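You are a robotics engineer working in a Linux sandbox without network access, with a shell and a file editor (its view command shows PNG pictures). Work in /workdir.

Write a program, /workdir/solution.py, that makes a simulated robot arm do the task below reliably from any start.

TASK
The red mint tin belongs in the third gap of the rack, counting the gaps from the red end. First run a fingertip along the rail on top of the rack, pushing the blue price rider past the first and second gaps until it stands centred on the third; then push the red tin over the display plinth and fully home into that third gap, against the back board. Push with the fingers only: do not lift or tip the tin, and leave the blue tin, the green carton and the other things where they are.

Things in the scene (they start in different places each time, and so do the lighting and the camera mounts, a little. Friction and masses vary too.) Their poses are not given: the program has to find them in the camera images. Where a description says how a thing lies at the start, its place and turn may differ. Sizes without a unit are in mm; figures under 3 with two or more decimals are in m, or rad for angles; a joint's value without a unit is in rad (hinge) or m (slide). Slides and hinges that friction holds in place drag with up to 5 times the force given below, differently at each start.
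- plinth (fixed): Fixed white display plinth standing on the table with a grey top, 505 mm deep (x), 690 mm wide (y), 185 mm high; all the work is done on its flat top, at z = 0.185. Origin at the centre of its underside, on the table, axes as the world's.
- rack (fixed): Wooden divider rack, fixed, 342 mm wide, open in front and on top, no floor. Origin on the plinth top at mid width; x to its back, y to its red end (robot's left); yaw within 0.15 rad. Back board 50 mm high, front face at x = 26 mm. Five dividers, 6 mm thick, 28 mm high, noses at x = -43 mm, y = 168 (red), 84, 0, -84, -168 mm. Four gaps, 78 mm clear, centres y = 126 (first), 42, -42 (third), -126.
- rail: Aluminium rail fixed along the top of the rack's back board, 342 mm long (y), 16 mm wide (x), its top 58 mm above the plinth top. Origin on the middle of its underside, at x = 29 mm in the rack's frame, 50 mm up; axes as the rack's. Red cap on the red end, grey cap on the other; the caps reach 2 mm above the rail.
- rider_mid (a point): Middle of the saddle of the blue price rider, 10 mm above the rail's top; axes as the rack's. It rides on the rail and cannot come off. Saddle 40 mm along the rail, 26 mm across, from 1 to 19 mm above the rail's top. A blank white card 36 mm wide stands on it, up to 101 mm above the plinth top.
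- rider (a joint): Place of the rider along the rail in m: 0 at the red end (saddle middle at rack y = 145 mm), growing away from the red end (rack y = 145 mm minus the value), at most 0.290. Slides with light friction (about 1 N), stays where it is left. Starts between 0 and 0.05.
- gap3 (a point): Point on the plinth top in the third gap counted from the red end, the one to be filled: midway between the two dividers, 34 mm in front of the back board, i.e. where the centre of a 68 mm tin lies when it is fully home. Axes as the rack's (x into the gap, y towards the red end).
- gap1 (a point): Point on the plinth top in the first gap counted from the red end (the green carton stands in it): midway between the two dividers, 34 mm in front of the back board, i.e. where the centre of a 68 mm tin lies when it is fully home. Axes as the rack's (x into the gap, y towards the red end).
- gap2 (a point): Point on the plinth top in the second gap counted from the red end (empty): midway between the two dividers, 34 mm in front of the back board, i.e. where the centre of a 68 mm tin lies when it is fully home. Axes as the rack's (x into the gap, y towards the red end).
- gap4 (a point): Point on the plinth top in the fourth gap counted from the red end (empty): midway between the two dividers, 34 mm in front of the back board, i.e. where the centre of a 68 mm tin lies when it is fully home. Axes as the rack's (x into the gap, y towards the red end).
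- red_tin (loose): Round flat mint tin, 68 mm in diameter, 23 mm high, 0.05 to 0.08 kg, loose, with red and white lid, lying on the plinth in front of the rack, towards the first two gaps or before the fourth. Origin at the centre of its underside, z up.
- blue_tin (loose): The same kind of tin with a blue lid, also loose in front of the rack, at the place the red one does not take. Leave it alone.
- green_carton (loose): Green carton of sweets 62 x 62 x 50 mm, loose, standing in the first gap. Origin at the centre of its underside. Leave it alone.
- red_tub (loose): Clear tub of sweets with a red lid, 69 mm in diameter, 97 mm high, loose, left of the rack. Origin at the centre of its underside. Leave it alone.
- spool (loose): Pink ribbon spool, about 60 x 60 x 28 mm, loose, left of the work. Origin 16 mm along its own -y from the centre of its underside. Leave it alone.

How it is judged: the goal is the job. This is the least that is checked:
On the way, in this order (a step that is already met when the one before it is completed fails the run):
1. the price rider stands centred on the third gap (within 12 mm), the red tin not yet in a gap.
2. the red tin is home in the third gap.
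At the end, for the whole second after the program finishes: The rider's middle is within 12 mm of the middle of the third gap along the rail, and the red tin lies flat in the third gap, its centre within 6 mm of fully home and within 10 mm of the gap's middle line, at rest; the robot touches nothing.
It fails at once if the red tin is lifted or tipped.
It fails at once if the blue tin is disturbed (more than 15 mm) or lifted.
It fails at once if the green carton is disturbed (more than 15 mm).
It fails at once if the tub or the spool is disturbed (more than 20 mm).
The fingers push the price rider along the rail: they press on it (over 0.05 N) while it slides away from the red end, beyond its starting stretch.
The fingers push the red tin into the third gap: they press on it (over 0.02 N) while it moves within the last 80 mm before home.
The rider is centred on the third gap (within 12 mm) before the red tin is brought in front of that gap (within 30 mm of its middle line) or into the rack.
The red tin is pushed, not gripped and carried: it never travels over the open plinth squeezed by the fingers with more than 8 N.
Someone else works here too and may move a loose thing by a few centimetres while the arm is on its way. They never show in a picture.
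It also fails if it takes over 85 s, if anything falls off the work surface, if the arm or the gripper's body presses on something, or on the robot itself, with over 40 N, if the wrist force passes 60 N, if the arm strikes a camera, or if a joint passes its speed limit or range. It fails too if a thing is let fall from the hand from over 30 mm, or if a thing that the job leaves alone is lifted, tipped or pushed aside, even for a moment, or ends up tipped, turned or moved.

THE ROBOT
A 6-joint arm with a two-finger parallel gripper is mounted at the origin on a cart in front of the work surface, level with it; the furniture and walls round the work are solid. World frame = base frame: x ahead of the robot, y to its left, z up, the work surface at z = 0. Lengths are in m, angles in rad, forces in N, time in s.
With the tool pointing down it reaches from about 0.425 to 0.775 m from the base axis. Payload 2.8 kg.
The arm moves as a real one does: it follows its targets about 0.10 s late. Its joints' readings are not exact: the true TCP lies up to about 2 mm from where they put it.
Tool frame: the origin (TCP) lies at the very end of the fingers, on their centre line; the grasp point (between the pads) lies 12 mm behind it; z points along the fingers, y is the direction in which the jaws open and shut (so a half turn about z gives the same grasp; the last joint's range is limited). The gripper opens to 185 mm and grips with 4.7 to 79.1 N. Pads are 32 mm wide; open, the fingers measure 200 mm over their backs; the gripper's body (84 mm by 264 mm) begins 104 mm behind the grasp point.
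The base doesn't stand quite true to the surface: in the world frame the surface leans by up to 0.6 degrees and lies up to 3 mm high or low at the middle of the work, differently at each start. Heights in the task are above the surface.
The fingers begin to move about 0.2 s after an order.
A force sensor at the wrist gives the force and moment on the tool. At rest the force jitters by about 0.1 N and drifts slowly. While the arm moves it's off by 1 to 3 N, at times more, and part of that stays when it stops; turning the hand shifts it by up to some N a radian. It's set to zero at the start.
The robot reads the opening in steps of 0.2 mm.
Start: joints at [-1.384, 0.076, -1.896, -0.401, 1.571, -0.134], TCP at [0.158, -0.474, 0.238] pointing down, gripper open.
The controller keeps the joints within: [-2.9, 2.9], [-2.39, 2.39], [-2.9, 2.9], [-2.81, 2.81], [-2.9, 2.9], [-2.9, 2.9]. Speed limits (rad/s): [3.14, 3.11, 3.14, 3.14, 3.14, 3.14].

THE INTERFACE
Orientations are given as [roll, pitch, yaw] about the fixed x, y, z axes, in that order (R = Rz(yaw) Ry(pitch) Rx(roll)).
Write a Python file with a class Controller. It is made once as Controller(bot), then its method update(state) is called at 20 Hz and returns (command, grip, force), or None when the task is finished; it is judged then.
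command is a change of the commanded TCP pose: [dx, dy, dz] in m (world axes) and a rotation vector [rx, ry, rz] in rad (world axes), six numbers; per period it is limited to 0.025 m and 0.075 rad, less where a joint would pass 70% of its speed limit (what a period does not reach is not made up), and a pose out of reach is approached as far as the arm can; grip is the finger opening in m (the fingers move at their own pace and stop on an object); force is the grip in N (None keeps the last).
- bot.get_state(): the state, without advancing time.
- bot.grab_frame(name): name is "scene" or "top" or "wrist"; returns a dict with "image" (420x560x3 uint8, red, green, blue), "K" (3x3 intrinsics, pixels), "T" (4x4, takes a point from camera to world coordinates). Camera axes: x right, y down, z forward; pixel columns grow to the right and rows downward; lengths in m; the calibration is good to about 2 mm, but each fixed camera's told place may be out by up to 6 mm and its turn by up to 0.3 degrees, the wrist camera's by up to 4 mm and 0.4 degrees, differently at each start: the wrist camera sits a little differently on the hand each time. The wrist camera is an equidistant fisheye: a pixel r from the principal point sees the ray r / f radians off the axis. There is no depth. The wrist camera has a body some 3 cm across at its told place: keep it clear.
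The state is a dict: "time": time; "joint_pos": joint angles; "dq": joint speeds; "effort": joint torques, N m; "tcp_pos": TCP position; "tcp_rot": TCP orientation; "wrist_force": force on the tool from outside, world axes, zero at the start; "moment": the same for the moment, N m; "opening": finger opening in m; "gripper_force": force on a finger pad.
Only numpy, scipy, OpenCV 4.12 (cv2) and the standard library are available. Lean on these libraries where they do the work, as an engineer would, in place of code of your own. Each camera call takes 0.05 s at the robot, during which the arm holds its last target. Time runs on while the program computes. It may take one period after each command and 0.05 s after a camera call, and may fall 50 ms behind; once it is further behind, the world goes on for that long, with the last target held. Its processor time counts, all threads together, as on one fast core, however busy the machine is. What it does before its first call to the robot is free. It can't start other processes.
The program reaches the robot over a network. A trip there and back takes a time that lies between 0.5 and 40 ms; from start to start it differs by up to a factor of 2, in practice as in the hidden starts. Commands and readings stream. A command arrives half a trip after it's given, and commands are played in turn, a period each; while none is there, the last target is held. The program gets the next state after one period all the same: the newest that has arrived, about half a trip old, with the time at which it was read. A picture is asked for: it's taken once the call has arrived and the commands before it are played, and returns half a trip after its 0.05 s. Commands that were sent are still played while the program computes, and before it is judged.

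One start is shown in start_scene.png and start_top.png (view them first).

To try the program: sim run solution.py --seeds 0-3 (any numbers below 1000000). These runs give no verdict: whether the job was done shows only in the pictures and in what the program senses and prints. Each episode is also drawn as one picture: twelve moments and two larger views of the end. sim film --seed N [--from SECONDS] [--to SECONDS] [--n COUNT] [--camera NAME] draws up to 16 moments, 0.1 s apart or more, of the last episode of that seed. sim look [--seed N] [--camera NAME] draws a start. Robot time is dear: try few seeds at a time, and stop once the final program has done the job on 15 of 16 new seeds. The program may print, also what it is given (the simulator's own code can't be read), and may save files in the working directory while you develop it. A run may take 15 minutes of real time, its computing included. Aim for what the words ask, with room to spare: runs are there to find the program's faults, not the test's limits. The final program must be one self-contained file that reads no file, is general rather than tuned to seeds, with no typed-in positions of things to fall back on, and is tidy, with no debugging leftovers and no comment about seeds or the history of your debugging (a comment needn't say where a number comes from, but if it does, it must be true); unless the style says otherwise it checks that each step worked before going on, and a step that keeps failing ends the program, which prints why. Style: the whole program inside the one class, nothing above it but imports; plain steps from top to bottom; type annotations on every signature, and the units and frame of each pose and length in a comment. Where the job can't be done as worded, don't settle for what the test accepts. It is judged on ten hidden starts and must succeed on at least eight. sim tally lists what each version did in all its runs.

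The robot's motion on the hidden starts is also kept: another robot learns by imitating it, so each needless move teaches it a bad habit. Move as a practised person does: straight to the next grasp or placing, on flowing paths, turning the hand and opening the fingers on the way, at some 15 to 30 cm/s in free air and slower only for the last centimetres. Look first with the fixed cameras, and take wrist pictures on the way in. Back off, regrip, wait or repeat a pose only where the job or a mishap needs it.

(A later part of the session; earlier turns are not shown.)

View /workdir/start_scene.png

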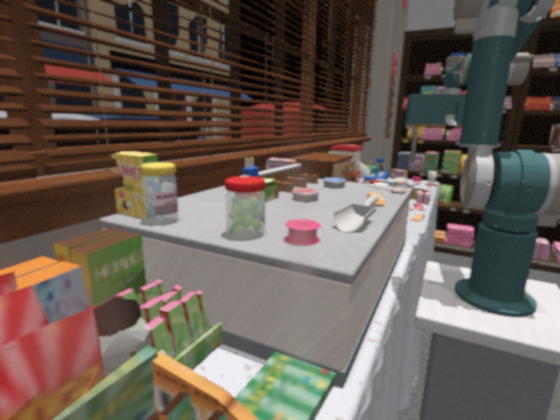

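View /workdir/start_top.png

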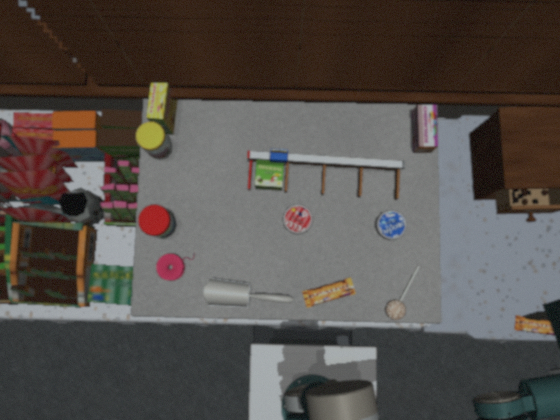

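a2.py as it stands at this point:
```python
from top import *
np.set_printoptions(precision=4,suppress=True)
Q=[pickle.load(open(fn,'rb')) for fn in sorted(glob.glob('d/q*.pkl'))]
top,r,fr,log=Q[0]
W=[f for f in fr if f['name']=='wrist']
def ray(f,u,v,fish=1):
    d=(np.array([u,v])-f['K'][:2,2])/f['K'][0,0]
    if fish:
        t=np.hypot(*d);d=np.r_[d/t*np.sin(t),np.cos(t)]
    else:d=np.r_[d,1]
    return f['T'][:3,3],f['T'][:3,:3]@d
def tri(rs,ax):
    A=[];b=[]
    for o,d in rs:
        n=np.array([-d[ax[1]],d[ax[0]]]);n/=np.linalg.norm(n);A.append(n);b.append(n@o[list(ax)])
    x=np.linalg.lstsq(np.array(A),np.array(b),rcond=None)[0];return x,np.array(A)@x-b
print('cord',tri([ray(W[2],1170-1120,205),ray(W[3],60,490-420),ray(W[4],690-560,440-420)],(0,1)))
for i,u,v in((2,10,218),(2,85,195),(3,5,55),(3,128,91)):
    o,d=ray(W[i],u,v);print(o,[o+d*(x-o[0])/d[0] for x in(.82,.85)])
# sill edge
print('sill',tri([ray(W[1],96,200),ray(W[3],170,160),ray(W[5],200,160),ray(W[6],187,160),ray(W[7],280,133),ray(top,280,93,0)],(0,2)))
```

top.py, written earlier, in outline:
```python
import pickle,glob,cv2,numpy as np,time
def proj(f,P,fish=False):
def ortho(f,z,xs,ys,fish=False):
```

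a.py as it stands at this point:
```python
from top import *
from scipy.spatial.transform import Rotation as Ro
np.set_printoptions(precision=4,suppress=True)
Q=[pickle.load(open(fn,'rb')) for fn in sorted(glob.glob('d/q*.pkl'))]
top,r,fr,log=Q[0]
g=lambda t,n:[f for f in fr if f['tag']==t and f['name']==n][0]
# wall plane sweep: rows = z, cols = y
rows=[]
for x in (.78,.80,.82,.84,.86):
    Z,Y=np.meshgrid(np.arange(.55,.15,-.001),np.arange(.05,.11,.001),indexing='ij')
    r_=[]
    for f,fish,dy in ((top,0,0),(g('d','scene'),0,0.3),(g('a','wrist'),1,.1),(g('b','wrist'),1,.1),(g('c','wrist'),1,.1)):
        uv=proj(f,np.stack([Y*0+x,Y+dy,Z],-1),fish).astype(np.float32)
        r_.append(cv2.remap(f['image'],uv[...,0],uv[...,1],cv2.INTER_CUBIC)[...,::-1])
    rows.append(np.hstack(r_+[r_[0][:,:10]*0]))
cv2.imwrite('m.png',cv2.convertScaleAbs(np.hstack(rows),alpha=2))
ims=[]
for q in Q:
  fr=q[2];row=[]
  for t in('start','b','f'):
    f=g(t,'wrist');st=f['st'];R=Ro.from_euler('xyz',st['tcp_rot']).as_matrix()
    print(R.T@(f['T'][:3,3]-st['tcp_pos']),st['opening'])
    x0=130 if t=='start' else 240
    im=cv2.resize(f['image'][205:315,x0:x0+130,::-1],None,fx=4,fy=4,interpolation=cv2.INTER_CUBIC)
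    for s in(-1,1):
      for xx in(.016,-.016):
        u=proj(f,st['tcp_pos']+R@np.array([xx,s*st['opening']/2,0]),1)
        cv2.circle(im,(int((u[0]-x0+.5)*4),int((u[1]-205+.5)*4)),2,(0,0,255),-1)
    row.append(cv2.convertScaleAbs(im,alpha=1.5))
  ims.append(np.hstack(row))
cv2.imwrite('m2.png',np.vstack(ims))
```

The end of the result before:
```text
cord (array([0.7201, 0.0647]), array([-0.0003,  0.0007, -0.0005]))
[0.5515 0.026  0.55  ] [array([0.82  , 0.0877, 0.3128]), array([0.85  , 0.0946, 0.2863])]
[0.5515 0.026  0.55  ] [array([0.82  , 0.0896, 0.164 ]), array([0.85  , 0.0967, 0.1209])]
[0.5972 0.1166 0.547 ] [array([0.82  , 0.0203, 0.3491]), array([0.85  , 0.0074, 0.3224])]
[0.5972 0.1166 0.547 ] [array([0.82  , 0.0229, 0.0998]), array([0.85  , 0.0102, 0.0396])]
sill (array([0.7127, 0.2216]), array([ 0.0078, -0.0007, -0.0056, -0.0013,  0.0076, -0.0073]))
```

```bash
cd /workdir; cat >> a2.py <<'E'
print('----')
for v in (93,317):
    o,d=ray(top,280,v,0);print(o+d*(PL-o[2])/d[2])
sc=[f for f in fr if f['name']=='scene'][0]
for f in W: print(f['tag'],f['T'][:3,3])
ims=[]
for f in [W[1],W[2],W[3],W[5],W[6],W[7]]:
    y0=f['T'][1,3]-.03*0
    X,Z=np.meshgrid(np.arange(.66,.95,.001),np.arange(.5,.1,-.001))
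    uv=proj(f,np.stack([X,X*0+y0,Z],-1),1).astype(np.float32)
    ims.append(cv2.remap(f['image'],uv[...,0],uv[...,1],cv2.INTER_CUBIC)[...,::-1])
for f,y0 in((top,.1),(sc,.3)):
    uv=proj(f,np.stack([X,X*0+y0,Z],-1),0).astype(np.float32)
    ims.append(cv2.remap(f['image'],uv[...,0],uv[...,1],cv2.INTER_CUBIC)[...,::-1])
G=[cv2.Canny(cv2.GaussianBlur(i[...,2],(0,0),1),15,40) for i in ims]
cols=[(255,0,0),(0,255,0),(0,0,255),(255,255,0),(255,0,255),(0,255,255),(255,255,255)]
o=np.zeros_like(ims[0])
for g,c in zip(G,cols):o[g>0]=c
cv2.imwrite('m.png',np.hstack([cv2.resize(o,None,fx=3,fy=3,interpolation=0)]))
cv2.imwrite('m2.png',cv2.convertScaleAbs(np.vstack([np.hstack(ims[:4]),np.hstack(ims[4:])]),alpha=1.5))
E
python3 a2.py | sed -n '/----/,$p'
```

View /workdir/m.png

View /workdir/m2.png

```text
----
[0.7331 0.0545 0.185 ]
[0.2152 0.0637 0.185 ]
start [ 0.1914 -0.5347  0.446 ]
moving [ 0.4955 -0.0847  0.5523]
moving [0.5515 0.026  0.55  ]
moving [0.5972 0.1166 0.547 ]
moving [0.6208 0.1637 0.5459]
a [0.6348 0.1886 0.5447]
b [0.6361 0.1985 0.4798]
c [0.6954 0.2652 0.5242]
d [0.4836 0.1594 0.4547]
e [0.4898 0.0481 0.4546]
f [0.5894 0.04   0.4064]
```

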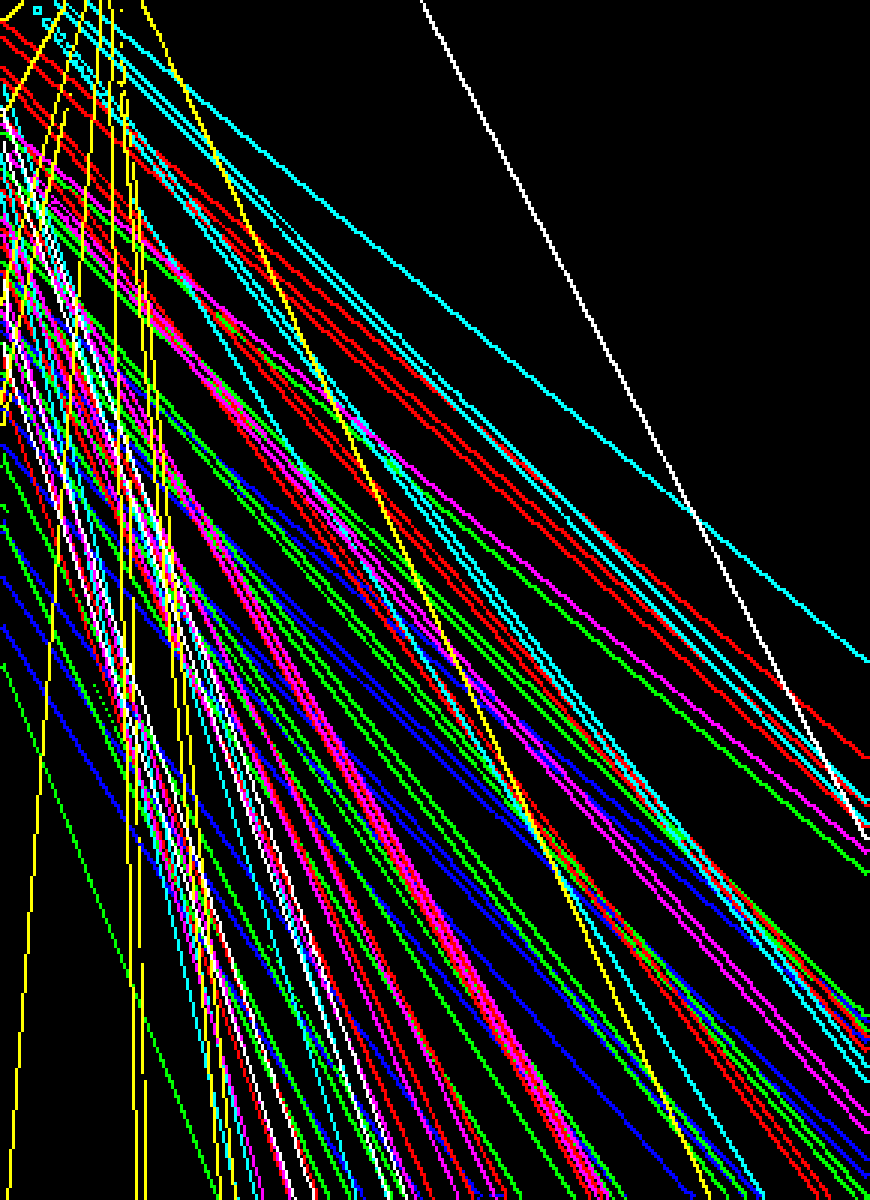

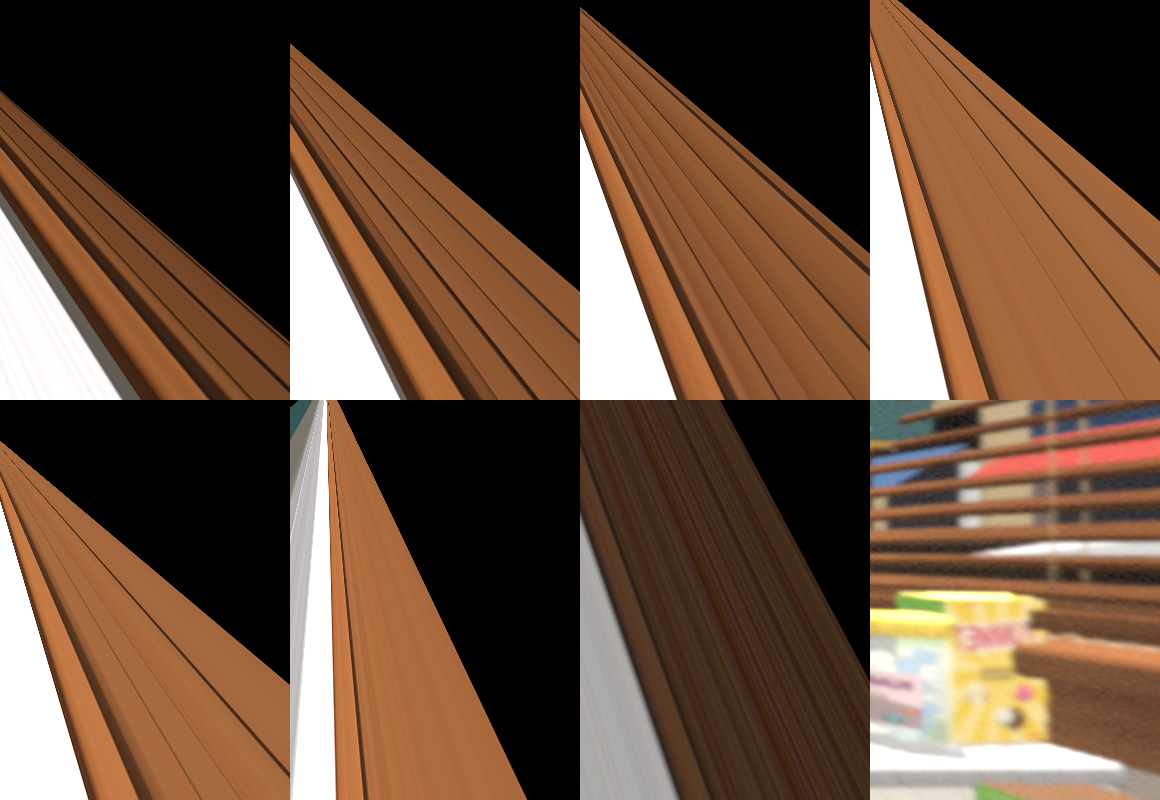

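```bash
cd /workdir; cat > a3.py <<'E'
from top import *
from scipy.spatial.transform import Rotation as Ro
from scipy.optimize import least_squares
from scipy.ndimage import map_coordinates
np.set_printoptions(precision=2,suppress=True)
ims=[];out=[]
for fn in sorted(glob.glob('d/p*.pkl')):
    d=pickle.load(open(fn,'rb'));f=d['wrist'];st=d['state'];R=Ro.from_euler('xyz',st['tcp_rot']).as_matrix();o=st['opening']/2
    g=f['image'].max(2).astype(np.float32)
    ims.append(np.hstack([f['image'][210:300,120:190,::-1],f['image'][210:300,415:485,::-1]]))
    m=(g<36).astype(np.uint8);r=[]
    for s in(-1,1):
        X,Z=np.meshgrid(np.arange(.026,-.026,-.0002),np.arange(-.02,.01,.0002),indexing='ij')
    print(g[245:255,150:158].mean(),g[245:255,440:450].mean(),g[235:255,175:180].mean(),g[235:255,415:420].mean(),g[280:285,430:438].mean())
cv2.imwrite('m.png',cv2.resize(cv2.convertScaleAbs(np.vstack([np.hstack(ims[i:i+4]) for i in(0,4,8)]),alpha=1.5),None,fx=3,fy=3,interpolation=cv2.INTER_CUBIC))
Q=[pickle.load(open(fn,'rb')) for fn in sorted(glob.glob('d/q*.pkl'))]
f=[f for f in Q[0][2] if f['tag']=='b'][0];st=f['st'];R=Ro.from_euler('xyz',st['tcp_rot']).as_matrix()
Z,Y=np.meshgrid(np.arange(.005,-.11,-.0002),np.arange(-.04,.04,.0002),indexing='ij')
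uv=proj(f,st['tcp_pos']+np.stack([Z*0+.016,Y,Z],-1)@R.T,1).astype(np.float32)
cv2.imwrite('m2.png',cv2.remap(f['image'],uv[...,0],uv[...,1],cv2.INTER_CUBIC)[...,::-1])
log=Q[0][3]
t=np.array([l[0]['time'] for l in log]);p=np.array([l[0]['tcp_pos'] for l in log])
print(np.c_[t[1:],np.diff(t),np.linalg.norm(np.diff(p,axis=0),axis=1)/np.diff(t)][55:90].T)
E
python3 a3.py
```

View /workdir/m.png

View /workdir/m2.png

```text
21.3 21.23 198.81 98.59 134.125
21.65 40.98 212.75 111.31 155.575
19.6 21.31 213.9 107.25 118.7
21.9 21.81 210.48 107.93 135.725
20.0875 18.79 226.64 116.58 121.8
50.5125 28.8 224.69 116.04 127.875
19.65 19.13 205.8 101.98 127.75
81.95 32.28 218.07 110.93 129.675
15.425 15.25 214.77 107.36 114.25
20.875 19.81 225.22 116.6 136.375
20.0 20.14 200.86 101.79 147.125
21.15 21.73 215.52 111.21 133.95
[[2.92 2.97 3.02 3.07 3.12 3.17 3.22 3.33 3.38 3.42 3.48 3.52 3.58 3.62
  3.67 3.79 3.84 3.89 3.94 3.99 4.04 4.09 4.14 4.26 4.31 4.36 4.41 4.46
  4.51 4.62 4.67 4.72 4.78 4.83 4.88]
 [0.05 0.05 0.05 0.05 0.05 0.05 0.05 0.11 0.05 0.05 0.05 0.05 0.05 0.05
  0.05 0.12 0.05 0.05 0.05 0.05 0.05 0.05 0.05 0.12 0.05 0.05 0.05 0.05
  0.05 0.12 0.05 0.05 0.05 0.05 0.05]
 [0.34 0.34 0.34 0.34 0.34 0.34 0.33 0.27 0.18 0.24 0.29 0.31 0.31 0.31
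  0.31 0.23 0.14 0.2  0.24 0.25 0.25 0.24 0.23 0.17 0.09 0.13 0.16 0.16
  0.15 0.11 0.05 0.07 0.08 0.07 0.05]]
```

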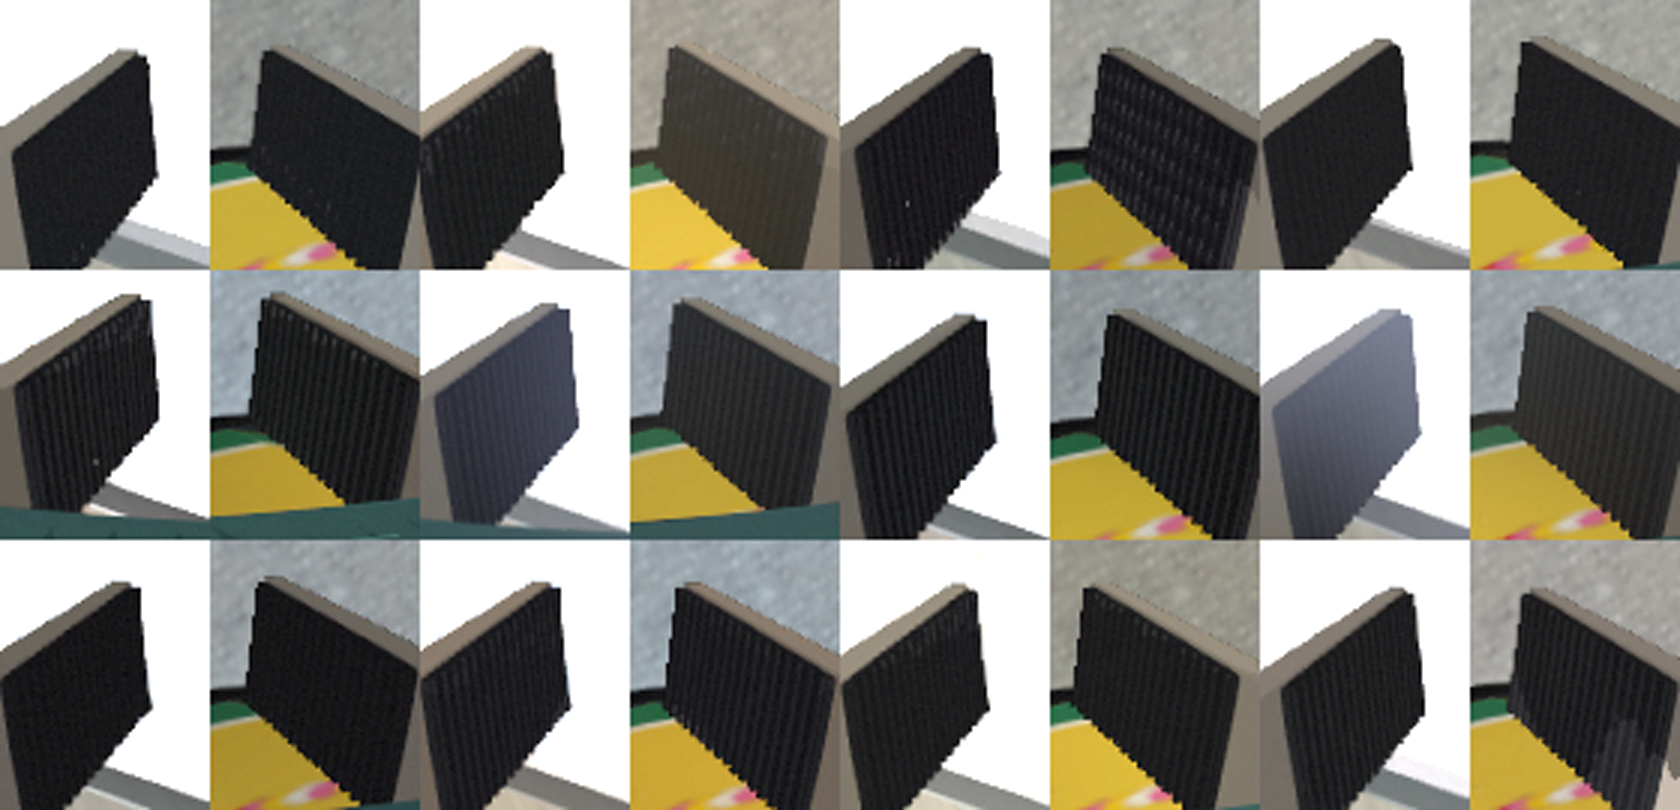

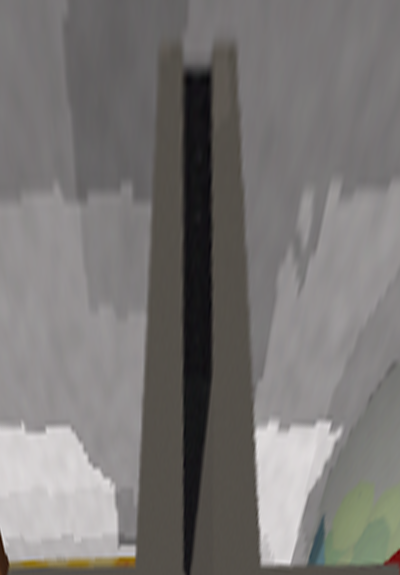

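```bash
cd /workdir; cat > solution.py <<'E'
from collections import deque
from itertools import product
from typing import Any, Generator, Iterator, Optional

import cv2
import numpy as np
from scipy.interpolate import BPoly
from scipy.ndimage import gaussian_filter1d
from scipy.optimize import least_squares
from scipy.spatial.transform import Rotation


class Controller:
    """Slides the price rider to the third gap, then pushes the red tin home into that gap.

    Lengths are in m, angles in rad, forces in N, times in s.
    Rack frame: origin on the plinth top at mid width, x to the back, y to the red end, z up.
    A hand pose is [x, y, z, lean, yaw] of the TCP, in the rack frame unless noted. Yaw is the
    heading of tool x, the side the wrist camera is on; lean swings the fingertips that way.
    """

    # The scene: rack frame, m.
    PLINTH_Z = 0.185  # world frame
    DIVIDER_Y = (0.168, 0.084, 0.0, -0.084, -0.168)
    DIVIDER_HALF = 0.003
    DIVIDER_TOP = 0.028
    NOSE_X = -0.043
    BOARD_X = 0.026
    BOARD_TOP = 0.050
    RAIL_X = 0.029
    RAIL_HALF = 0.008
    RAIL_TOP = 0.058
    SADDLE_HALF = 0.020
    SADDLE_Z = (0.059, 0.077)
    GAP_Y = -0.042
    HOME_X = -0.008
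    TIN_RADIUS = 0.034
    TIN_TOP = 0.023
    PRINT_RADIUS = 0.031  # of the coloured print on a lid

    # The hand: tool frame, m.
    FINGER_HALF_WIDTH = 0.016
    FINGER_THICKNESS = 0.008
    PAD_HALF_WIDTH = 0.015  # as it shows in the wrist picture
    FORK_OPENING = 0.044  # too narrow to grip the tin, which nests against both fingertips
    FORK_REACH = 0.042  # from the TCP to the centre of the nested tin

    # The motion: heights in the rack frame, m; speeds in m/s.
    OVER_CARD_Z = 0.125
    OVER_CARTON_Z = 0.080
    OVER_TIN_Z = 0.040
    RIDER_PUSH_Z = 0.067
    TIN_PUSH_Z = 0.009
    STANDOFF = 0.012  # m left before a thing when the fingers come down behind it
    RAIL_LEAN = 0.30  # rad; keeps the hand and its camera off the window blind behind the rack
    FAST = 0.27
    NEAR = 0.15
    PUSH = 0.09
    CREEP = 0.012
    TURN_RATE = 1.2  # rad/s
    PERIOD = 0.05  # s
    SMOOTHING = np.hanning(11)[1:-1]  # weights of the last waypoints in each command
    GRIP_FORCE = 30.0  # N
    BUMP_FORCE = 18.0  # N
    HOME_FORCE = 3.0  # N
    TRIES = 3

    def __init__(self, bot: Any) -> None:
        self.bot = bot
        self.state = bot.get_state()
        _, pitch, yaw = self.state["tcp_rot"]
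        self.command = np.r_[self.state["tcp_pos"], -pitch, yaw]  # hand pose, world frame
        self.trail = deque([self.command] * len(self.SMOOTHING), len(self.SMOOTHING))
        self.opening = 0.0  # m
        self.rack = np.eye(4)  # rack frame to world frame, m
        self.camera_shift = np.zeros(3)  # true less told place of the wrist camera, its axes, m
        self.rider_y = 0.0  # middle of the saddle, rack frame, m
        self.blue_tin = np.zeros(2)  # centre, rack frame, m
        self.steps = self.run()

    def update(self, state: dict) -> Optional[tuple[np.ndarray, float, float]]:
        """Runs the job on to its next hand pose and commands the change to it."""
        self.state = state
        pose = next(self.steps, None)
        if pose is None:
            return None
        turn = self.attitude(pose) * self.attitude(self.command).inv()
        change = np.r_[pose[:3] - self.command[:3], turn.as_rotvec()]
        self.command = pose
        return change, self.opening, self.GRIP_FORCE

    # ------------------------------------------------------------------ the job

    def run(self) -> Iterator[np.ndarray]:
        """The whole job, as one hand pose (world frame) for each period."""
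        try:
            tin = self.survey()
            yield from self.fly_to_rack()
            yield from self.place_rider()
            yield from self.place_tin(tin)
        except RuntimeError as reason:
            print(f"Stopped: {reason}")

    def survey(self) -> np.ndarray:
        """Finds everything from the start pose; returns the red tin's centre (rack frame, m)."""
        self.calibrate_wrist_camera()
        for _ in range(self.TRIES):
            frame = self.picture("top")
            if not self.find_rack(frame):
                continue
            red, blue = self.find_tin(frame, "red"), self.find_tin(frame, "blue")
            rider_y = self.find_rider(frame)
            if red is not None and blue is not None and rider_y is not None:
                self.blue_tin, self.rider_y = blue, rider_y
                return red
        raise RuntimeError("the top camera does not show the rack, the rider and both tins")

    def fly_to_rack(self) -> Iterator[np.ndarray]:
        """Swings in towards the rider and measures the rack with the wrist camera on the way."""
        start = self.here()
        end = np.array([-0.02, self.rider_y + 0.035, self.OVER_CARD_Z, self.RAIL_LEAN, 0.0])
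        risen = 0.7 * start + 0.3 * end
        risen[2] = self.OVER_CARD_Z + 0.02
        rounding = end - [0.09, 0.04, -0.01, 0.0, 0.0]
        yield from self.move(self.curve(risen, rounding, end), self.FAST)
        for _ in range(self.TRIES):
            frame = self.picture("wrist")
            rider_y = self.find_rider(frame) if self.refine_rack(frame, 0.018) else None
            if rider_y is not None:
                self.rider_y = rider_y
                return
            yield from self.settle()
        raise RuntimeError("the wrist camera does not show the rack and the rider")

    def place_rider(self) -> Iterator[np.ndarray]:
        """Runs the closed fingertips along the rail until the rider is centred on the gap."""
        touch = self.SADDLE_HALF + self.FINGER_THICKNESS  # m from the TCP to the saddle's middle
        side = 0.0  # +1 with the fingers down on the rider's red-end side, -1 on the other
        for _ in range(self.TRIES):
            wanted = np.sign(self.rider_y - self.GAP_Y)
            behind = self.rider_y + wanted * (touch + self.STANDOFF)
            if side == -wanted:
                away = self.here()[1] + side * self.STANDOFF
                over = [self.on_rail(away, self.OVER_CARD_Z), self.on_rail(behind, self.OVER_CARD_Z)]
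                yield from self.move([self.on_rail(away, self.RIDER_PUSH_Z), *over], self.NEAR)
            if side != wanted:
                descent = self.curve(self.on_rail(behind, self.OVER_CARD_Z),
                                     self.on_rail(behind, self.RIDER_PUSH_Z))
                yield from self.move(descent, self.NEAR)
            side = wanted
            contact = self.on_rail(self.rider_y + side * touch, self.RIDER_PUSH_Z)
            yield from self.move([contact], 0.5 * self.PUSH)
            yield from self.move([self.on_rail(self.GAP_Y + side * touch, self.RIDER_PUSH_Z)], self.PUSH)
            yield from self.settle()

            rider_y = self.find_rider(self.picture("wrist"), ends=(-side,))
            if rider_y is None:
                raise RuntimeError("the rider is not in sight after the push")
            self.rider_y = rider_y
            if abs(rider_y - self.GAP_Y) < 0.006:
                clear = self.here() + [-0.035, side * self.STANDOFF, 0.01, -0.08, 0.0]
                yield from self.move(self.curve(clear + [0.025, 0.0, 0.0, 0.06, 0.0], clear), self.NEAR)
                return
        raise RuntimeError("the rider does not come to the middle of the third gap")

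    def place_tin(self, tin: np.ndarray) -> Iterator[np.ndarray]:
        """Pushes the red tin, last seen at `tin` (rack frame, m), home with both fingertips."""
        self.opening = self.FORK_OPENING
        for _ in range(self.TRIES):
            route = yield from self.come_behind_tin(tin)
            yield from self.move(route[:1], 0.5 * self.PUSH)
            yield from self.move(route[1:], self.PUSH)
            pressed = False
            if self.tin_is_nested():
                pressed = yield from self.push_home()

            back = self.here() - [0.015, 0.0, 0.0, 0.0, 0.0]
            yield from self.move(self.curve(back, back + [-0.015, 0.0, 0.05, 0.0, 0.0]), self.NEAR)
            yield from self.settle()
            tin, frame = self.look_at_tins()
            if pressed and np.all(np.abs(tin - [self.HOME_X, self.GAP_Y]) < [0.004, 0.008]):
                print("Done: the rider is centred on the third gap and the red tin is home.")
                return
        raise RuntimeError("the red tin does not go home into the third gap")

    def come_behind_tin(self, tin: np.ndarray) -> Generator[np.ndarray, None, np.ndarray]:
        """Lowers the fingers behind the red tin, looking again on the way down in case it has
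        been moved from `tin` (rack frame, m). Returns the hand poses of the push."""
        route = self.plan_push(tin)
        for _ in range(self.TRIES):
            start, above = self.here(), self.behind(route[0], self.OVER_CARTON_Z)
            swing = 0.7 * start + 0.3 * above
            swing[0], swing[2] = 0.5 * (start[0] + above[0]), self.OVER_CARTON_Z + 0.01
            low = self.behind(route[0], self.OVER_TIN_Z)
            yield from self.move(self.curve(swing, above, above, low), self.FAST, self.NEAR)
            seen, _ = self.look_at_tins()
            route = self.plan_push(seen)
            above = self.behind(route[0], self.OVER_TIN_Z)
            if np.linalg.norm(above[:2] - low[:2]) < 0.045:
                yield from self.move([above, self.behind(route[0], self.TIN_PUSH_Z)], self.PUSH)
                return route
        raise RuntimeError("the red tin does not stay where it was seen")

    def tin_is_nested(self) -> bool:
        """Whether the red tin lies against both fingertips, ahead of the hand."""
        tin, frame = self.look_at_tins()
        tool = np.linalg.inv(self.rack) @ frame["tool"]
        return bool(np.linalg.norm(tool[:2, 3] + self.FORK_REACH * tool[:2, 0] - tin) < 0.008)

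    def push_home(self) -> Generator[np.ndarray, None, bool]:
        """Pushes the tin down the gap, the last of it slowly; True if the back board was felt."""
        home = np.array([self.HOME_X - self.FORK_REACH, self.GAP_Y, self.TIN_PUSH_Z, 0.0, 0.0])
        yield from self.move([home - [0.006, 0.0, 0.0, 0.0, 0.0]], 0.6 * self.PUSH)
        forces = deque(maxlen=8)  # N, against the push
        for waypoint in self.timed([home + [0.008, 0.0, 0.0, 0.0, 0.0]], self.CREEP, self.CREEP):
            yield self.smoothed(waypoint)
            forces.append(-np.dot(self.state["wrist_force"], self.rack[:3, 0]))
            if forces[-1] - min(forces) > self.HOME_FORCE:
                self.halt()
                return True
        return False

    # ------------------------------------------------------------------ planning

    def plan_push(self, tin: np.ndarray) -> np.ndarray:
        """Hand poses that take the tin from `tin` (rack frame, m) to the mouth of the gap.

        Of a family of Bezier curves for the tin's centre, takes the shortest and gentlest that
        keeps the tin and the fingers clear of the dividers and of the blue tin.
        """
        if tin[0] > -0.075 and abs(tin[1] - self.GAP_Y) < 0.012:
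            return np.array([[tin[0] - self.FORK_REACH, self.GAP_Y, self.TIN_PUSH_Z, 0.0, 0.0]] * 2)
        start = complex(*tin)  # points of the plinth top as x + iy
        controls = []
        for bearing, mouth_x, lead_out, lead_in in product(
                np.radians(np.arange(-130, 131, 10)), (-0.066, -0.056), (0.35, 0.55), (0.2, 0.35, 0.5)):
            mouth = complex(mouth_x, self.GAP_Y)
            span = abs(mouth - start)
            controls.append([start, start + lead_out * span * np.exp(1j * bearing),
                             mouth - lead_in * span, mouth])
        curves = BPoly(np.transpose(controls)[:, None, :], [0, 1])
        along = np.linspace(0, 1, 25)
        centre, tangent = curves(along), curves(along, 1)
        direction = np.unwrap(np.angle(tangent), axis=0)
        step = np.abs(np.diff(centre, axis=0))
        cost = step.sum(0) + 0.003 * (np.diff(direction, axis=0) ** 2 / step).sum(0)

        yaw = 0.8 * direction  # the hand leads the turn, which keeps the tin in the fork
        facing = np.exp(1j * yaw)
        tcp = centre - self.FORK_REACH * facing
        bodies = [(centre, self.TIN_RADIUS)]
        for x, side in product((0.012, -0.012, -0.012 - self.STANDOFF), (-1, 1)):
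            y = side * (self.FORK_OPENING + self.FINGER_THICKNESS) / 2
            bodies.append((tcp + complex(x, y) * facing, self.FINGER_THICKNESS))
        for points, radius in bodies:
            pitch = self.DIVIDER_Y[0] - self.DIVIDER_Y[1]
            across = points.imag - pitch * np.clip(np.round(points.imag / pitch), -2, 2)
            to_divider = np.hypot(np.maximum(self.NOSE_X - points.real, 0), across) - self.DIVIDER_HALF
            to_blue = np.abs(points - complex(*self.blue_tin)) - self.TIN_RADIUS
            for clearance, margin in ((to_divider - radius, 0.006), (to_blue - radius, 0.012)):
                cost += 1000 * (np.maximum(margin - clearance, 0) ** 2).sum(0)

        best = np.argmin(cost)
        level = np.ones_like(along)
        return np.c_[tcp[:, best].real, tcp[:, best].imag, self.TIN_PUSH_Z * level, 0 * level, yaw[:, best]]

    def on_rail(self, y: float, z: float) -> np.ndarray:
        """Hand pose over the rail's middle line at y and z (rack frame, m)."""
        return np.array([self.RAIL_X, y, z, self.RAIL_LEAN, 0.0])

    def behind(self, pose: np.ndarray, z: float) -> np.ndarray:
        """Hand pose drawn back from `pose` by the standoff, at height z (rack frame, m)."""
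        x, y = pose[:2] - self.STANDOFF * np.array([np.cos(pose[4]), np.sin(pose[4])])
        return np.array([x, y, z, 0.0, pose[4]])

    def curve(self, *controls: np.ndarray) -> np.ndarray:
        """Hand poses along the Bezier curve from the last waypoint with these control poses."""
        return BPoly(np.array([self.here(), *controls])[:, None, :], [0, 1])(np.linspace(0, 1, 30)[1:])

    # ------------------------------------------------------------------ motion

    def move(self, poses: Any, speed: float, end_speed: Optional[float] = None) -> Iterator[np.ndarray]:
        """Runs through the hand poses at `speed` (m/s), without stopping at the last."""
        for waypoint in self.timed(poses, speed, end_speed or speed):
            yield self.smoothed(waypoint)
            if np.linalg.norm(self.state["wrist_force"]) > self.BUMP_FORCE:
                raise RuntimeError("the hand ran into something")

    def settle(self) -> Iterator[np.ndarray]:
        """Lets the hand come to rest at the last waypoint."""
        for _ in range(len(self.SMOOTHING)):
            yield self.smoothed(self.trail[-1])

    def halt(self) -> None:
        """Drops the waypoints that have not been reached yet."""
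        self.trail.extend([self.command] * len(self.SMOOTHING))

    def smoothed(self, waypoint: np.ndarray) -> np.ndarray:
        """Next pose to command (world frame): a moving average, which rounds starts and corners."""
        self.trail.append(waypoint)
        return np.average(self.trail, axis=0, weights=self.SMOOTHING)

    def timed(self, poses: Any, speed: float, end_speed: float) -> np.ndarray:
        """Waypoints (world frame), one a period, through the hand poses; speeds in m/s."""
        path = np.array([self.here(), *poses])
        path[:, :3] = path[:, :3] @ self.rack[:3, :3].T + self.rack[:3, 3]
        path[:, 4] += self.rack_yaw()
        change = np.diff(path, axis=0)
        speeds = speed + (end_speed - speed) * np.linspace(0, 1, len(change)) ** 2
        spans = np.maximum(np.linalg.norm(change[:, :3], axis=1) / speeds,
                           np.linalg.norm(change[:, 3:], axis=1) / self.TURN_RATE)
        times = np.r_[0, np.cumsum(spans)]
        ticks = np.linspace(0, times[-1], max(round(times[-1] / self.PERIOD), 1) + 1)[1:]
        return np.transpose([np.interp(ticks, times, column) for column in path.T])

    def here(self) -> np.ndarray:
        """The last waypoint, as a hand pose in the rack frame."""
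        pose = self.trail[-1]
        position = (pose[:3] - self.rack[:3, 3]) @ self.rack[:3, :3]
        return np.r_[position, pose[3], pose[4] - self.rack_yaw()]

    def rack_yaw(self) -> float:
        """The rack's turn about world z, rad."""
        return float(np.arctan2(self.rack[1, 0], self.rack[0, 0]))

    @staticmethod
    def attitude(pose: np.ndarray) -> Rotation:
        """The tool's orientation at a hand pose, in that pose's frame."""
        return Rotation.from_euler("xyz", [np.pi, -pose[3], pose[4]])

    # ------------------------------------------------------------------ finding things

    def calibrate_wrist_camera(self) -> None:
        """Finds where the wrist camera really sits from the outlines of the open pads."""
        frame = self.picture("wrist")
        state = self.bot.get_state()
        tool = np.eye(4)  # tool frame to world frame, m
        tool[:3, :3] = Rotation.from_euler("xyz", state["tcp_rot"]).as_matrix()
        tool[:3, 3] = state["tcp_pos"]
        self.tool_in_camera = np.linalg.inv(frame["T"]) @ tool
        back = -self.PAD_HALF_WIDTH
        edges = []  # tool frame, m
        for y in (-state["opening"] / 2, state["opening"] / 2):
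            edges.append(([-0.006, y, 0], [0.009, y, 0], [0, 0, 1]))
            edges.append(([back, y, -0.006], [back, y, -0.022], [-1, 0, 0]))
        darkness = -np.log(frame["image"].max(axis=2).astype(np.float32) + 40)
        shift = np.zeros(3)  # of the pads from where they should show, tool frame, m
        for reach in (0.007, 0.002):
            _, normals, offsets = self.measure_edges(frame, darkness, tool, edges, reach, 0.25)
            if len(offsets) < 20:
                raise RuntimeError("the wrist camera does not show the finger pads")
            step = self.robust_fit(normals, offsets, np.full(3, 0.004))
            tool[:3, 3] += tool[:3, :3] @ step
            shift += step
        self.camera_shift = -self.tool_in_camera[:3, :3] @ shift

    def find_rack(self, frame: dict) -> bool:
        """Sets the rack's pose by matching its comb of dividers anywhere on the plinth."""
        cell = 0.002  # m
        xs, ys = np.arange(0.30, 0.80, cell), np.arange(-0.36, 0.40, cell)  # world frame, m
        wood = self.woodiness(self.plan_view(frame, np.eye(4), xs, ys, self.PLINTH_Z + self.DIVIDER_TOP))
        ridges = cv2.morphologyEx(cv2.GaussianBlur(wood, (0, 0), 0.7), cv2.MORPH_TOPHAT, np.ones((1, 9)))
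        rows, columns = 40, 95  # half the template's size, in cells
        grid = cell * (np.arange(-rows, rows + 1)[:, None] + 1j * np.arange(-columns, columns + 1))
        matches = []
        for yaw in np.arange(-0.18, 0.19, 0.015):
            local = grid * np.exp(-1j * yaw)
            across = np.min([np.abs(local.imag - y) for y in self.DIVIDER_Y], axis=0)
            along = (local.real > self.NOSE_X) & (local.real < self.RAIL_X - self.RAIL_HALF)
            comb = (np.clip(1.3 - across / 0.004, 0, 1) * along).astype(np.float32)
            _, score, _, (column, row) = cv2.minMaxLoc(cv2.matchTemplate(ridges, comb, cv2.TM_CCOEFF_NORMED))
            matches.append((score, xs[row + rows], ys[column + columns], yaw))
        score, x, y, yaw = max(matches)
        self.rack[:3, :3] = Rotation.from_euler("z", yaw).as_matrix()
        self.rack[:3, 3] = x, y, self.PLINTH_Z
        return score > 0.55

    def refine_rack(self, frame: dict, reach: float) -> bool:
        """Fits the rack's pose, known to within `reach` (m), to the outline of its bare wood."""
        eye = np.linalg.solve(self.rack, frame["T"])[:3, 3]  # rack frame, m
        edges = []
        for y in self.DIVIDER_Y[1:]:
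            for side in (-1, 1):
                face_y = y + side * self.DIVIDER_HALF
                if face_y < self.DIVIDER_Y[1]:  # the carton hides the first gap
                    z = 0.0 if side * (eye[1] - face_y) > 0 else self.DIVIDER_TOP
                    edges.append(([self.NOSE_X + 0.008, face_y, z], [0.005, face_y, z], [0, side, 0]))
        if eye[0] < self.RAIL_X - self.RAIL_HALF - 0.02:  # the back board's face shows
            for high, low in zip(self.DIVIDER_Y[1:], self.DIVIDER_Y[2:]):
                for x, z, outward in ((self.BOARD_X, 0.0, -1), (self.RAIL_X - self.RAIL_HALF, self.BOARD_TOP, 1)):
                    edges.append(([x, low + 0.02, z], [x, high - 0.02, z], [outward, 0, 0]))
        wood = self.woodiness(frame["image"])
        doubt = np.array([reach, reach, 0.2 * reach, 0.2 * reach, 0.2 * reach, reach])  # m and rad
        rack = self.rack
        for search in (reach, 0.003):
            points, normals, offsets = self.measure_edges(frame, wood, rack, edges, search, 0.08)
            if len(offsets) < 25:
                return False
            step = self.robust_fit(np.c_[normals, np.cross(points, normals)], offsets, doubt)
            change = np.eye(4)
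            change[:3, :3], change[:3, 3] = Rotation.from_rotvec(step[3:]).as_matrix(), step[:3]
            rack = rack @ change
        self.rack = rack
        return True

    def find_rider(self, frame: dict, ends: tuple[float, ...] = (-1, 1)) -> Optional[float]:
        """The saddle's middle (rack y, m) from the given ends of it (+1 is towards the red end)."""
        xs, ys = self.RAIL_X + np.arange(-0.010, 0.0101, 0.002), np.arange(-0.19, 0.19, 0.0005)
        blue = self.colour_mask(self.plan_view(frame, self.rack, xs, ys, self.SADDLE_Z[1]), "blue")
        found = ys[blue.mean(axis=0) > 0.25]
        if len(found) < 20:
            return None
        eye = np.linalg.solve(self.rack, frame["T"])[:3, 3]  # rack frame, m
        middles = []
        for end in ends:
            y = found.max() if end > 0 else found.min()
            if end * (eye[1] - y) > 0:  # this end's face shows, so the outline is its lower edge
                y = eye[1] + (y - eye[1]) * (eye[2] - self.SADDLE_Z[0]) / (eye[2] - self.SADDLE_Z[1])
            middles.append(y - end * self.SADDLE_HALF)
        return float(np.mean(middles))

    def find_tin(self, frame: dict, colour: str) -> Optional[np.ndarray]:
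        """Centre (rack frame, m) of the tin with this colour of lid, if its whole lid shows."""
        cell = 0.001  # m
        xs, ys = np.arange(-0.21, self.BOARD_X, cell), np.arange(-0.26, 0.18, cell)
        mask = self.colour_mask(self.plan_view(frame, self.rack, xs, ys, self.TIN_TOP), colour)
        size = 2 * round(self.PRINT_RADIUS / cell) + 1
        disc = cv2.getStructuringElement(cv2.MORPH_ELLIPSE, (size, size)).astype(np.float32)
        cover = cv2.filter2D(mask.astype(np.float32), -1, disc / disc.sum(), borderType=cv2.BORDER_CONSTANT)
        _, share, _, peak = cv2.minMaxLoc(cover)
        if share < 0.2:
            return None
        pixels = cv2.findNonZero(mask.astype(np.uint8))[:, 0]
        pixels = pixels[np.linalg.norm(pixels - peak, axis=1) * cell < self.PRINT_RADIUS + 0.006]
        (column, row), radius = cv2.minEnclosingCircle(pixels)
        if abs(radius * cell - self.PRINT_RADIUS) > 0.005:
            return None
        return np.array([xs[0] + row * cell, ys[0] + column * cell])

    def look_at_tins(self) -> tuple[np.ndarray, dict]:
        """Brings the rack and the blue tin up to date from a wrist picture; returns the red
        tin's centre (rack frame, m) and the picture."""
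        frame = self.picture("wrist")
        self.refine_rack(frame, 0.004)
        red, blue = self.find_tin(frame, "red"), self.find_tin(frame, "blue")
        if blue is not None:
            self.blue_tin = blue
        if red is None:
            raise RuntimeError("the red tin is not in sight")
        return red, frame

    # ------------------------------------------------------------------ pictures

    def picture(self, name: str) -> dict:
        """A camera frame, with the wrist camera's pose corrected."""
        frame = dict(self.bot.grab_frame(name), fisheye=name == "wrist")
        if frame["fisheye"]:
            frame["T"] = np.array(frame["T"])
            frame["tool"] = frame["T"] @ getattr(self, "tool_in_camera", np.eye(4))
            frame["T"][:3, 3] += frame["T"][:3, :3] @ self.camera_shift
        return frame

    @staticmethod
    def sample(frame: dict, image: np.ndarray, body: np.ndarray, points: np.ndarray) -> np.ndarray:
        """The image's values at a grid of points (m) in the frame that `body` takes to the world."""
        to_camera = np.linalg.solve(frame["T"], body)
        x, y, z = np.moveaxis(points @ to_camera[:3, :3].T + to_camera[:3, 3], -1, 0)
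        off_axis = np.maximum(np.hypot(x, y), 1e-9)
        scale = np.arctan2(off_axis, z) / off_axis if frame["fisheye"] else 1 / z
        K = frame["K"]
        u, v = K[0, 0] * scale * x + K[0, 2], K[1, 1] * scale * y + K[1, 2]
        return cv2.remap(image, u.astype(np.float32), v.astype(np.float32), cv2.INTER_LINEAR,
                         borderMode=cv2.BORDER_CONSTANT, borderValue=np.nan if image.ndim == 2 else 0)

    def plan_view(self, frame: dict, body: np.ndarray, xs: np.ndarray, ys: np.ndarray, z: float) -> np.ndarray:
        """The picture laid on the plane at height z of `body`'s frame: rows xs, columns ys (m)."""
        points = np.stack(np.broadcast_arrays(xs[:, None], ys[None, :], z), axis=-1)
        return self.sample(frame, frame["image"], body, points)

    def measure_edges(self, frame: dict, feature: np.ndarray, body: np.ndarray, edges: list,
                      reach: float, contrast: float) -> tuple[np.ndarray, np.ndarray, np.ndarray]:
        """Searches within `reach` of each edge (start, end, outward direction) for the place where
        `feature` drops by `contrast` or more. Returns the points searched from, the directions
        searched in and the distances found, all in `body`'s frame, m."""
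        starts, ends, outwards = (np.repeat(np.array(part, float), 10, axis=0) for part in zip(*edges))
        points = starts + np.tile(np.linspace(0, 1, 10), len(edges))[:, None] * (ends - starts)
        normals = np.cross(ends - starts, points - np.linalg.solve(body, frame["T"])[:3, 3])
        normals *= (np.sign((normals * outwards).sum(1)) / np.linalg.norm(normals, axis=1))[:, None]
        cell, half_step = 0.0002, 6  # m, cells
        distances = np.arange(-reach - half_step * cell, reach + half_step * cell, cell)
        profiles = self.sample(frame, feature, body, points[:, None] + distances[:, None] * normals[:, None])
        drop = np.nan_to_num(-gaussian_filter1d(profiles, half_step / 2, axis=1, order=1, mode="nearest"))
        best = drop[:, half_step:-half_step].argmax(axis=1) + half_step
        index = np.arange(len(points))
        good = profiles[index, best - half_step] - profiles[index, best + half_step] > contrast
        return points[good], normals[good], distances[best][good]

    @staticmethod
    def robust_fit(effect: np.ndarray, offsets: np.ndarray, doubt: np.ndarray) -> np.ndarray:
        """The change of pose, of about the size `doubt`, for which effect @ change = offsets (m)."""
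        noise = 0.001  # m
        matrix = np.vstack([effect * doubt / noise, np.eye(len(doubt))])
        target = np.r_[offsets / noise, np.zeros(len(doubt))]
        change = np.zeros(len(doubt))
        for loss in ("soft_l1", "cauchy"):
            change = least_squares(lambda x: matrix @ x - target, change, lambda x: matrix.copy(), loss=loss).x
        return change * doubt

    @staticmethod
    def balanced(image: np.ndarray) -> np.ndarray:
        """The image as floats, tinted so that its greyish parts, mostly the plinth, are grey."""
        few = image[::4, ::4].reshape(-1, 3).astype(np.float32)
        greyish = few[few.min(axis=1) > 0.7 * few.max(axis=1) + 5]
        grey = np.median(greyish, axis=0) if len(greyish) else np.ones(3, np.float32)
        return image * (grey.mean() / grey)

    def woodiness(self, image: np.ndarray) -> np.ndarray:
        """How brown or red each pixel is, in light or shade: 0 for grey, up to 0.25."""
        red, green, blue = cv2.split(self.balanced(image))
        return np.clip((red - blue) / (red + green + blue + 20), 0, 0.25)

    def colour_mask(self, image: np.ndarray, colour: str) -> np.ndarray:
        """Which pixels are "red" or "blue"."""
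        hue, saturation, value = cv2.split(cv2.cvtColor(self.balanced(image), cv2.COLOR_RGB2HSV))
        middle, width = {"red": (355, 15), "blue": (215, 22)}[colour]  # hue, degrees
        return (np.abs((hue - middle + 180) % 360 - 180) < width) & (saturation > 0.35) & (value > 35)
E
cat > off.py <<'E'
import pickle,glob,numpy as np,time,cv2
from solution import Controller
from scipy.spatial.transform import Rotation as Ro
np.set_printoptions(precision=1,suppress=True,linewidth=200)
class Bot:
    def get_state(s):return s.st
    def grab_frame(s,n):return s.d[n]
mm=lambda v:None if v is None else np.round(np.array(v)*1000,1)
def rk(c):return np.r_[c.rack[:3,3],Ro.from_matrix(c.rack[:3,:3]).as_euler('xyz')]*1000
S=[]
for fn in sorted(glob.glob('d/p*.pkl')):
    b=Bot();b.d=pickle.load(open(fn,'rb'));b.st=b.d['state'];c=Controller(b);t=time.process_time()
    red=c.survey();t=time.process_time()-t;s=c.tool_in_camera[:3,:3].T@c.camera_shift;S.append(s)
    t2=time.process_time();r=c.plan_push(red);t2=time.process_time()-t2
    print(mm(s),rk(c),mm(red),mm(c.blue_tin),mm(c.rider_y),round(t,3),round(t2,3),np.degrees(r[0,4]),mm(r[-1]))
print(mm(np.mean(S,0)))
for fn in sorted(glob.glob('d/q*.pkl')):
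    top,r,fr,log=pickle.load(open(fn,'rb'));W=[f for f in fr if f['name']=='wrist']
    b=Bot();b.d={'top':top,'wrist':W[0]};b.st=W[0]['st'];c=Controller(b);red=c.survey();print('top',rk(c),mm(red),mm(c.blue_tin),mm(c.rider_y),mm(c.camera_shift));R0=c.rack.copy()
    for f in W[1:]:
        b.d['wrist']=f;c.rack=R0.copy();g=c.picture('wrist');t=time.process_time();ok=c.refine_rack(g,.018)
        print(f['tag'],ok,rk(c),mm(c.find_tin(g,'red')),mm(c.find_tin(g,'blue')),mm(c.find_rider(g)),round(time.process_time()-t,3))
E
OMP_NUM_THREADS=1 python3 off.py
```

```text
[ 2.3 -1.6  1.4] [ 616.   66.  185.    0.    0. -135.] [-98.8  69.9] [-101.4 -141.5] 102.9 0.116 0.004 -80.00000000000001 [-98. -42.   9.   0.   0.]
[1.8 2.  1. ] [562.  30. 185.   0.   0. 135.] [-113.9 -145.2] [-106.8   77. ] 128.3 0.103 0.004 72.0 [-98. -42.   9.   0.   0.]
[ 3.1 -1.5 -0.3] [ 614.  106.  185.    0.    0. -135.] [-106.1 -148.8] [-106.8   53.2] 116.4 0.103 0.004 80.00000000000001 [-98. -42.   9.   0.   0.]
[ 0.  -0.6  2.1] [596. 118. 185.   0.   0.  30.] [-109.7   63.7] [-115.4 -153.6] 140.0 0.104 0.004 -80.00000000000001 [-98. -42.   9.   0.   0.]
[-2.6 -1.6 -1.4] [584.  48. 185.   0.   0. -75.] [-110.7   60.5] [-100.9 -146.6] 141.3 0.101 0.004 -72.0 [-98. -42.   9.   0.   0.]
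[-0.8 -0.9 -3. ] [ 518.   48.  185.    0.    0. -135.] [-109.7   75.9] [-106.9 -140.1] 114.5 0.1 0.004 -80.00000000000001 [-98. -42.   9.   0.   0.]
[ 0.5 -1.8  3. ] [562.  46. 185.   0.   0. -30.] [-114.  -164.3] [-105.   73.] 96.1 0.101 0.004 80.0 [-98. -42.   9.   0.   0.]
[ 0.  -2.5  1.1] [496.  -4. 185.   0.   0.  90.] [-110.1 -151.3] [-101.4   79.1] 108.0 0.08 0.003 80.00000000000001 [-98. -42.   9.   0.   0.]
[0.4 0.1 1.4] [582.  70. 185.   0.   0. -90.] [-106.9 -158. ] [-102.8   44.2] 130.0 0.104 0.004 80.0 [-98. -42.   9.   0.   0.]
[1.2 0.6 1.3] [554. 102. 185.   0.   0.  75.] [-108.1   62.6] [-104.8 -158.8] 102.4 0.103 0.004 -80.00000000000001 [-98. -42.   9.   0.   0.]
[ 2.2  2.1 -1.7] [ 562.   54.  185.    0.    0. -105.] [-113.6   72.4] [-101.5 -141.7] 118.6 0.107 0.004 -72.0 [-98. -42.   9.   0.   0.]
[ 3.2 -2.4 -0.9] [ 540.   86.  185.    0.    0. -135.] [-99.2  47.9] [-105.6 -153.9] 137.3 0.105 0.004 -80.00000000000001 [-98. -42.   9.   0.   0.]
[ 0.9 -0.7  0.3]
top [582.  70. 185.   0.   0. -90.] [-107. -158.] [-102.8   44.3] 130.0 [ 0.1 -0.7  1.3]
moving True [576.9  72.8 184.7  35.  -11.  -64. ] [-109.4 -156. ] None None 0.05
moving True [578.   71.4 185.3   8.3  -0.3 -69.5] [-107.4 -156. ] [-101.5   44.6] None 0.05
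moving True [582.1  70.6 186.   -2.4   0.1 -78.4] None [-104.6   43.6] 128.4 0.044
moving True [582.   69.8 183.7  -3.9   0.1 -75.2] None [-104.4   44.4] 129.5 0.047
a True [582.   69.7 183.2  -4.4   0.1 -71. ] None [-104.    44.7] 129.0 0.042
b False [582.  70. 185.   0.   0. -90.] None [-103.6   42.8] 129.3 0.04
c True [581.5  64.2 177.6 -26.1   0.5 -72.2] None [ 11.  117.5] 129.5 0.043
d True [581.3  71.  182.5  -2.9  -3.5 -74.8] None [-103.3   44.4] 129.8 0.048
e True [577.3  71.9 183.9   4.2  -5.3 -69.5] [-107.7 -156.4] [-101.8   44.6] 128.4 0.051
f True [582.   70.5 184.3  13.6  -0.3 -70.7] None None 123.2 0.046
top [ 540.   86.  185.    0.    0. -135.] [-99.2  48. ] [-105.7 -153.7] 137.3 [-2.4 -2.9 -1.5]
moving True [ 546.7   90.   188.4    1.1  -29.6 -135.3] None [-103.1 -154.7] None 0.046
moving True [ 548.2   90.1  188.3    0.3    0.3 -115.4] [-98.7  45.7] [-106.4 -151.1] None 0.049
moving True [ 540.6   90.6  189.    -2.3    0.3 -125. ] [-89.4  47.6] None 132.9 0.045
moving True [ 540.4   88.6  180.9  -37.7    0.2 -130.1] [-93.   47.4] None 136.0 0.046
a True [ 540.3   88.   181.    -4.1    0.  -132.5] [-92.3  47.8] None 137.1 0.047
b True [ 540.4   88.6  183.3   -3.1   -0.1 -134.8] [-90.7  47.6] None 136.5 0.046
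c True [ 539.4   81.6  173.8  -41.3   -0.  -134. ] None [ 14.7 128.9] 138.2 0.045
d True [ 549.9   87.5  178.9   -2.8   -5.1 -132. ] [-101.7   47.7] None 136.7 0.047
e True [ 547.8   87.7  179.7   -1.1   -1.1 -129.7] [-101.4   47.7] [-106.6 -154.5] 147.0 0.045
f True [ 540.3   88.4  180.1   -0.2   -0.  -134.2] [-92.3  47.3] [ -95.5 -154.6] 131.7 0.046
```

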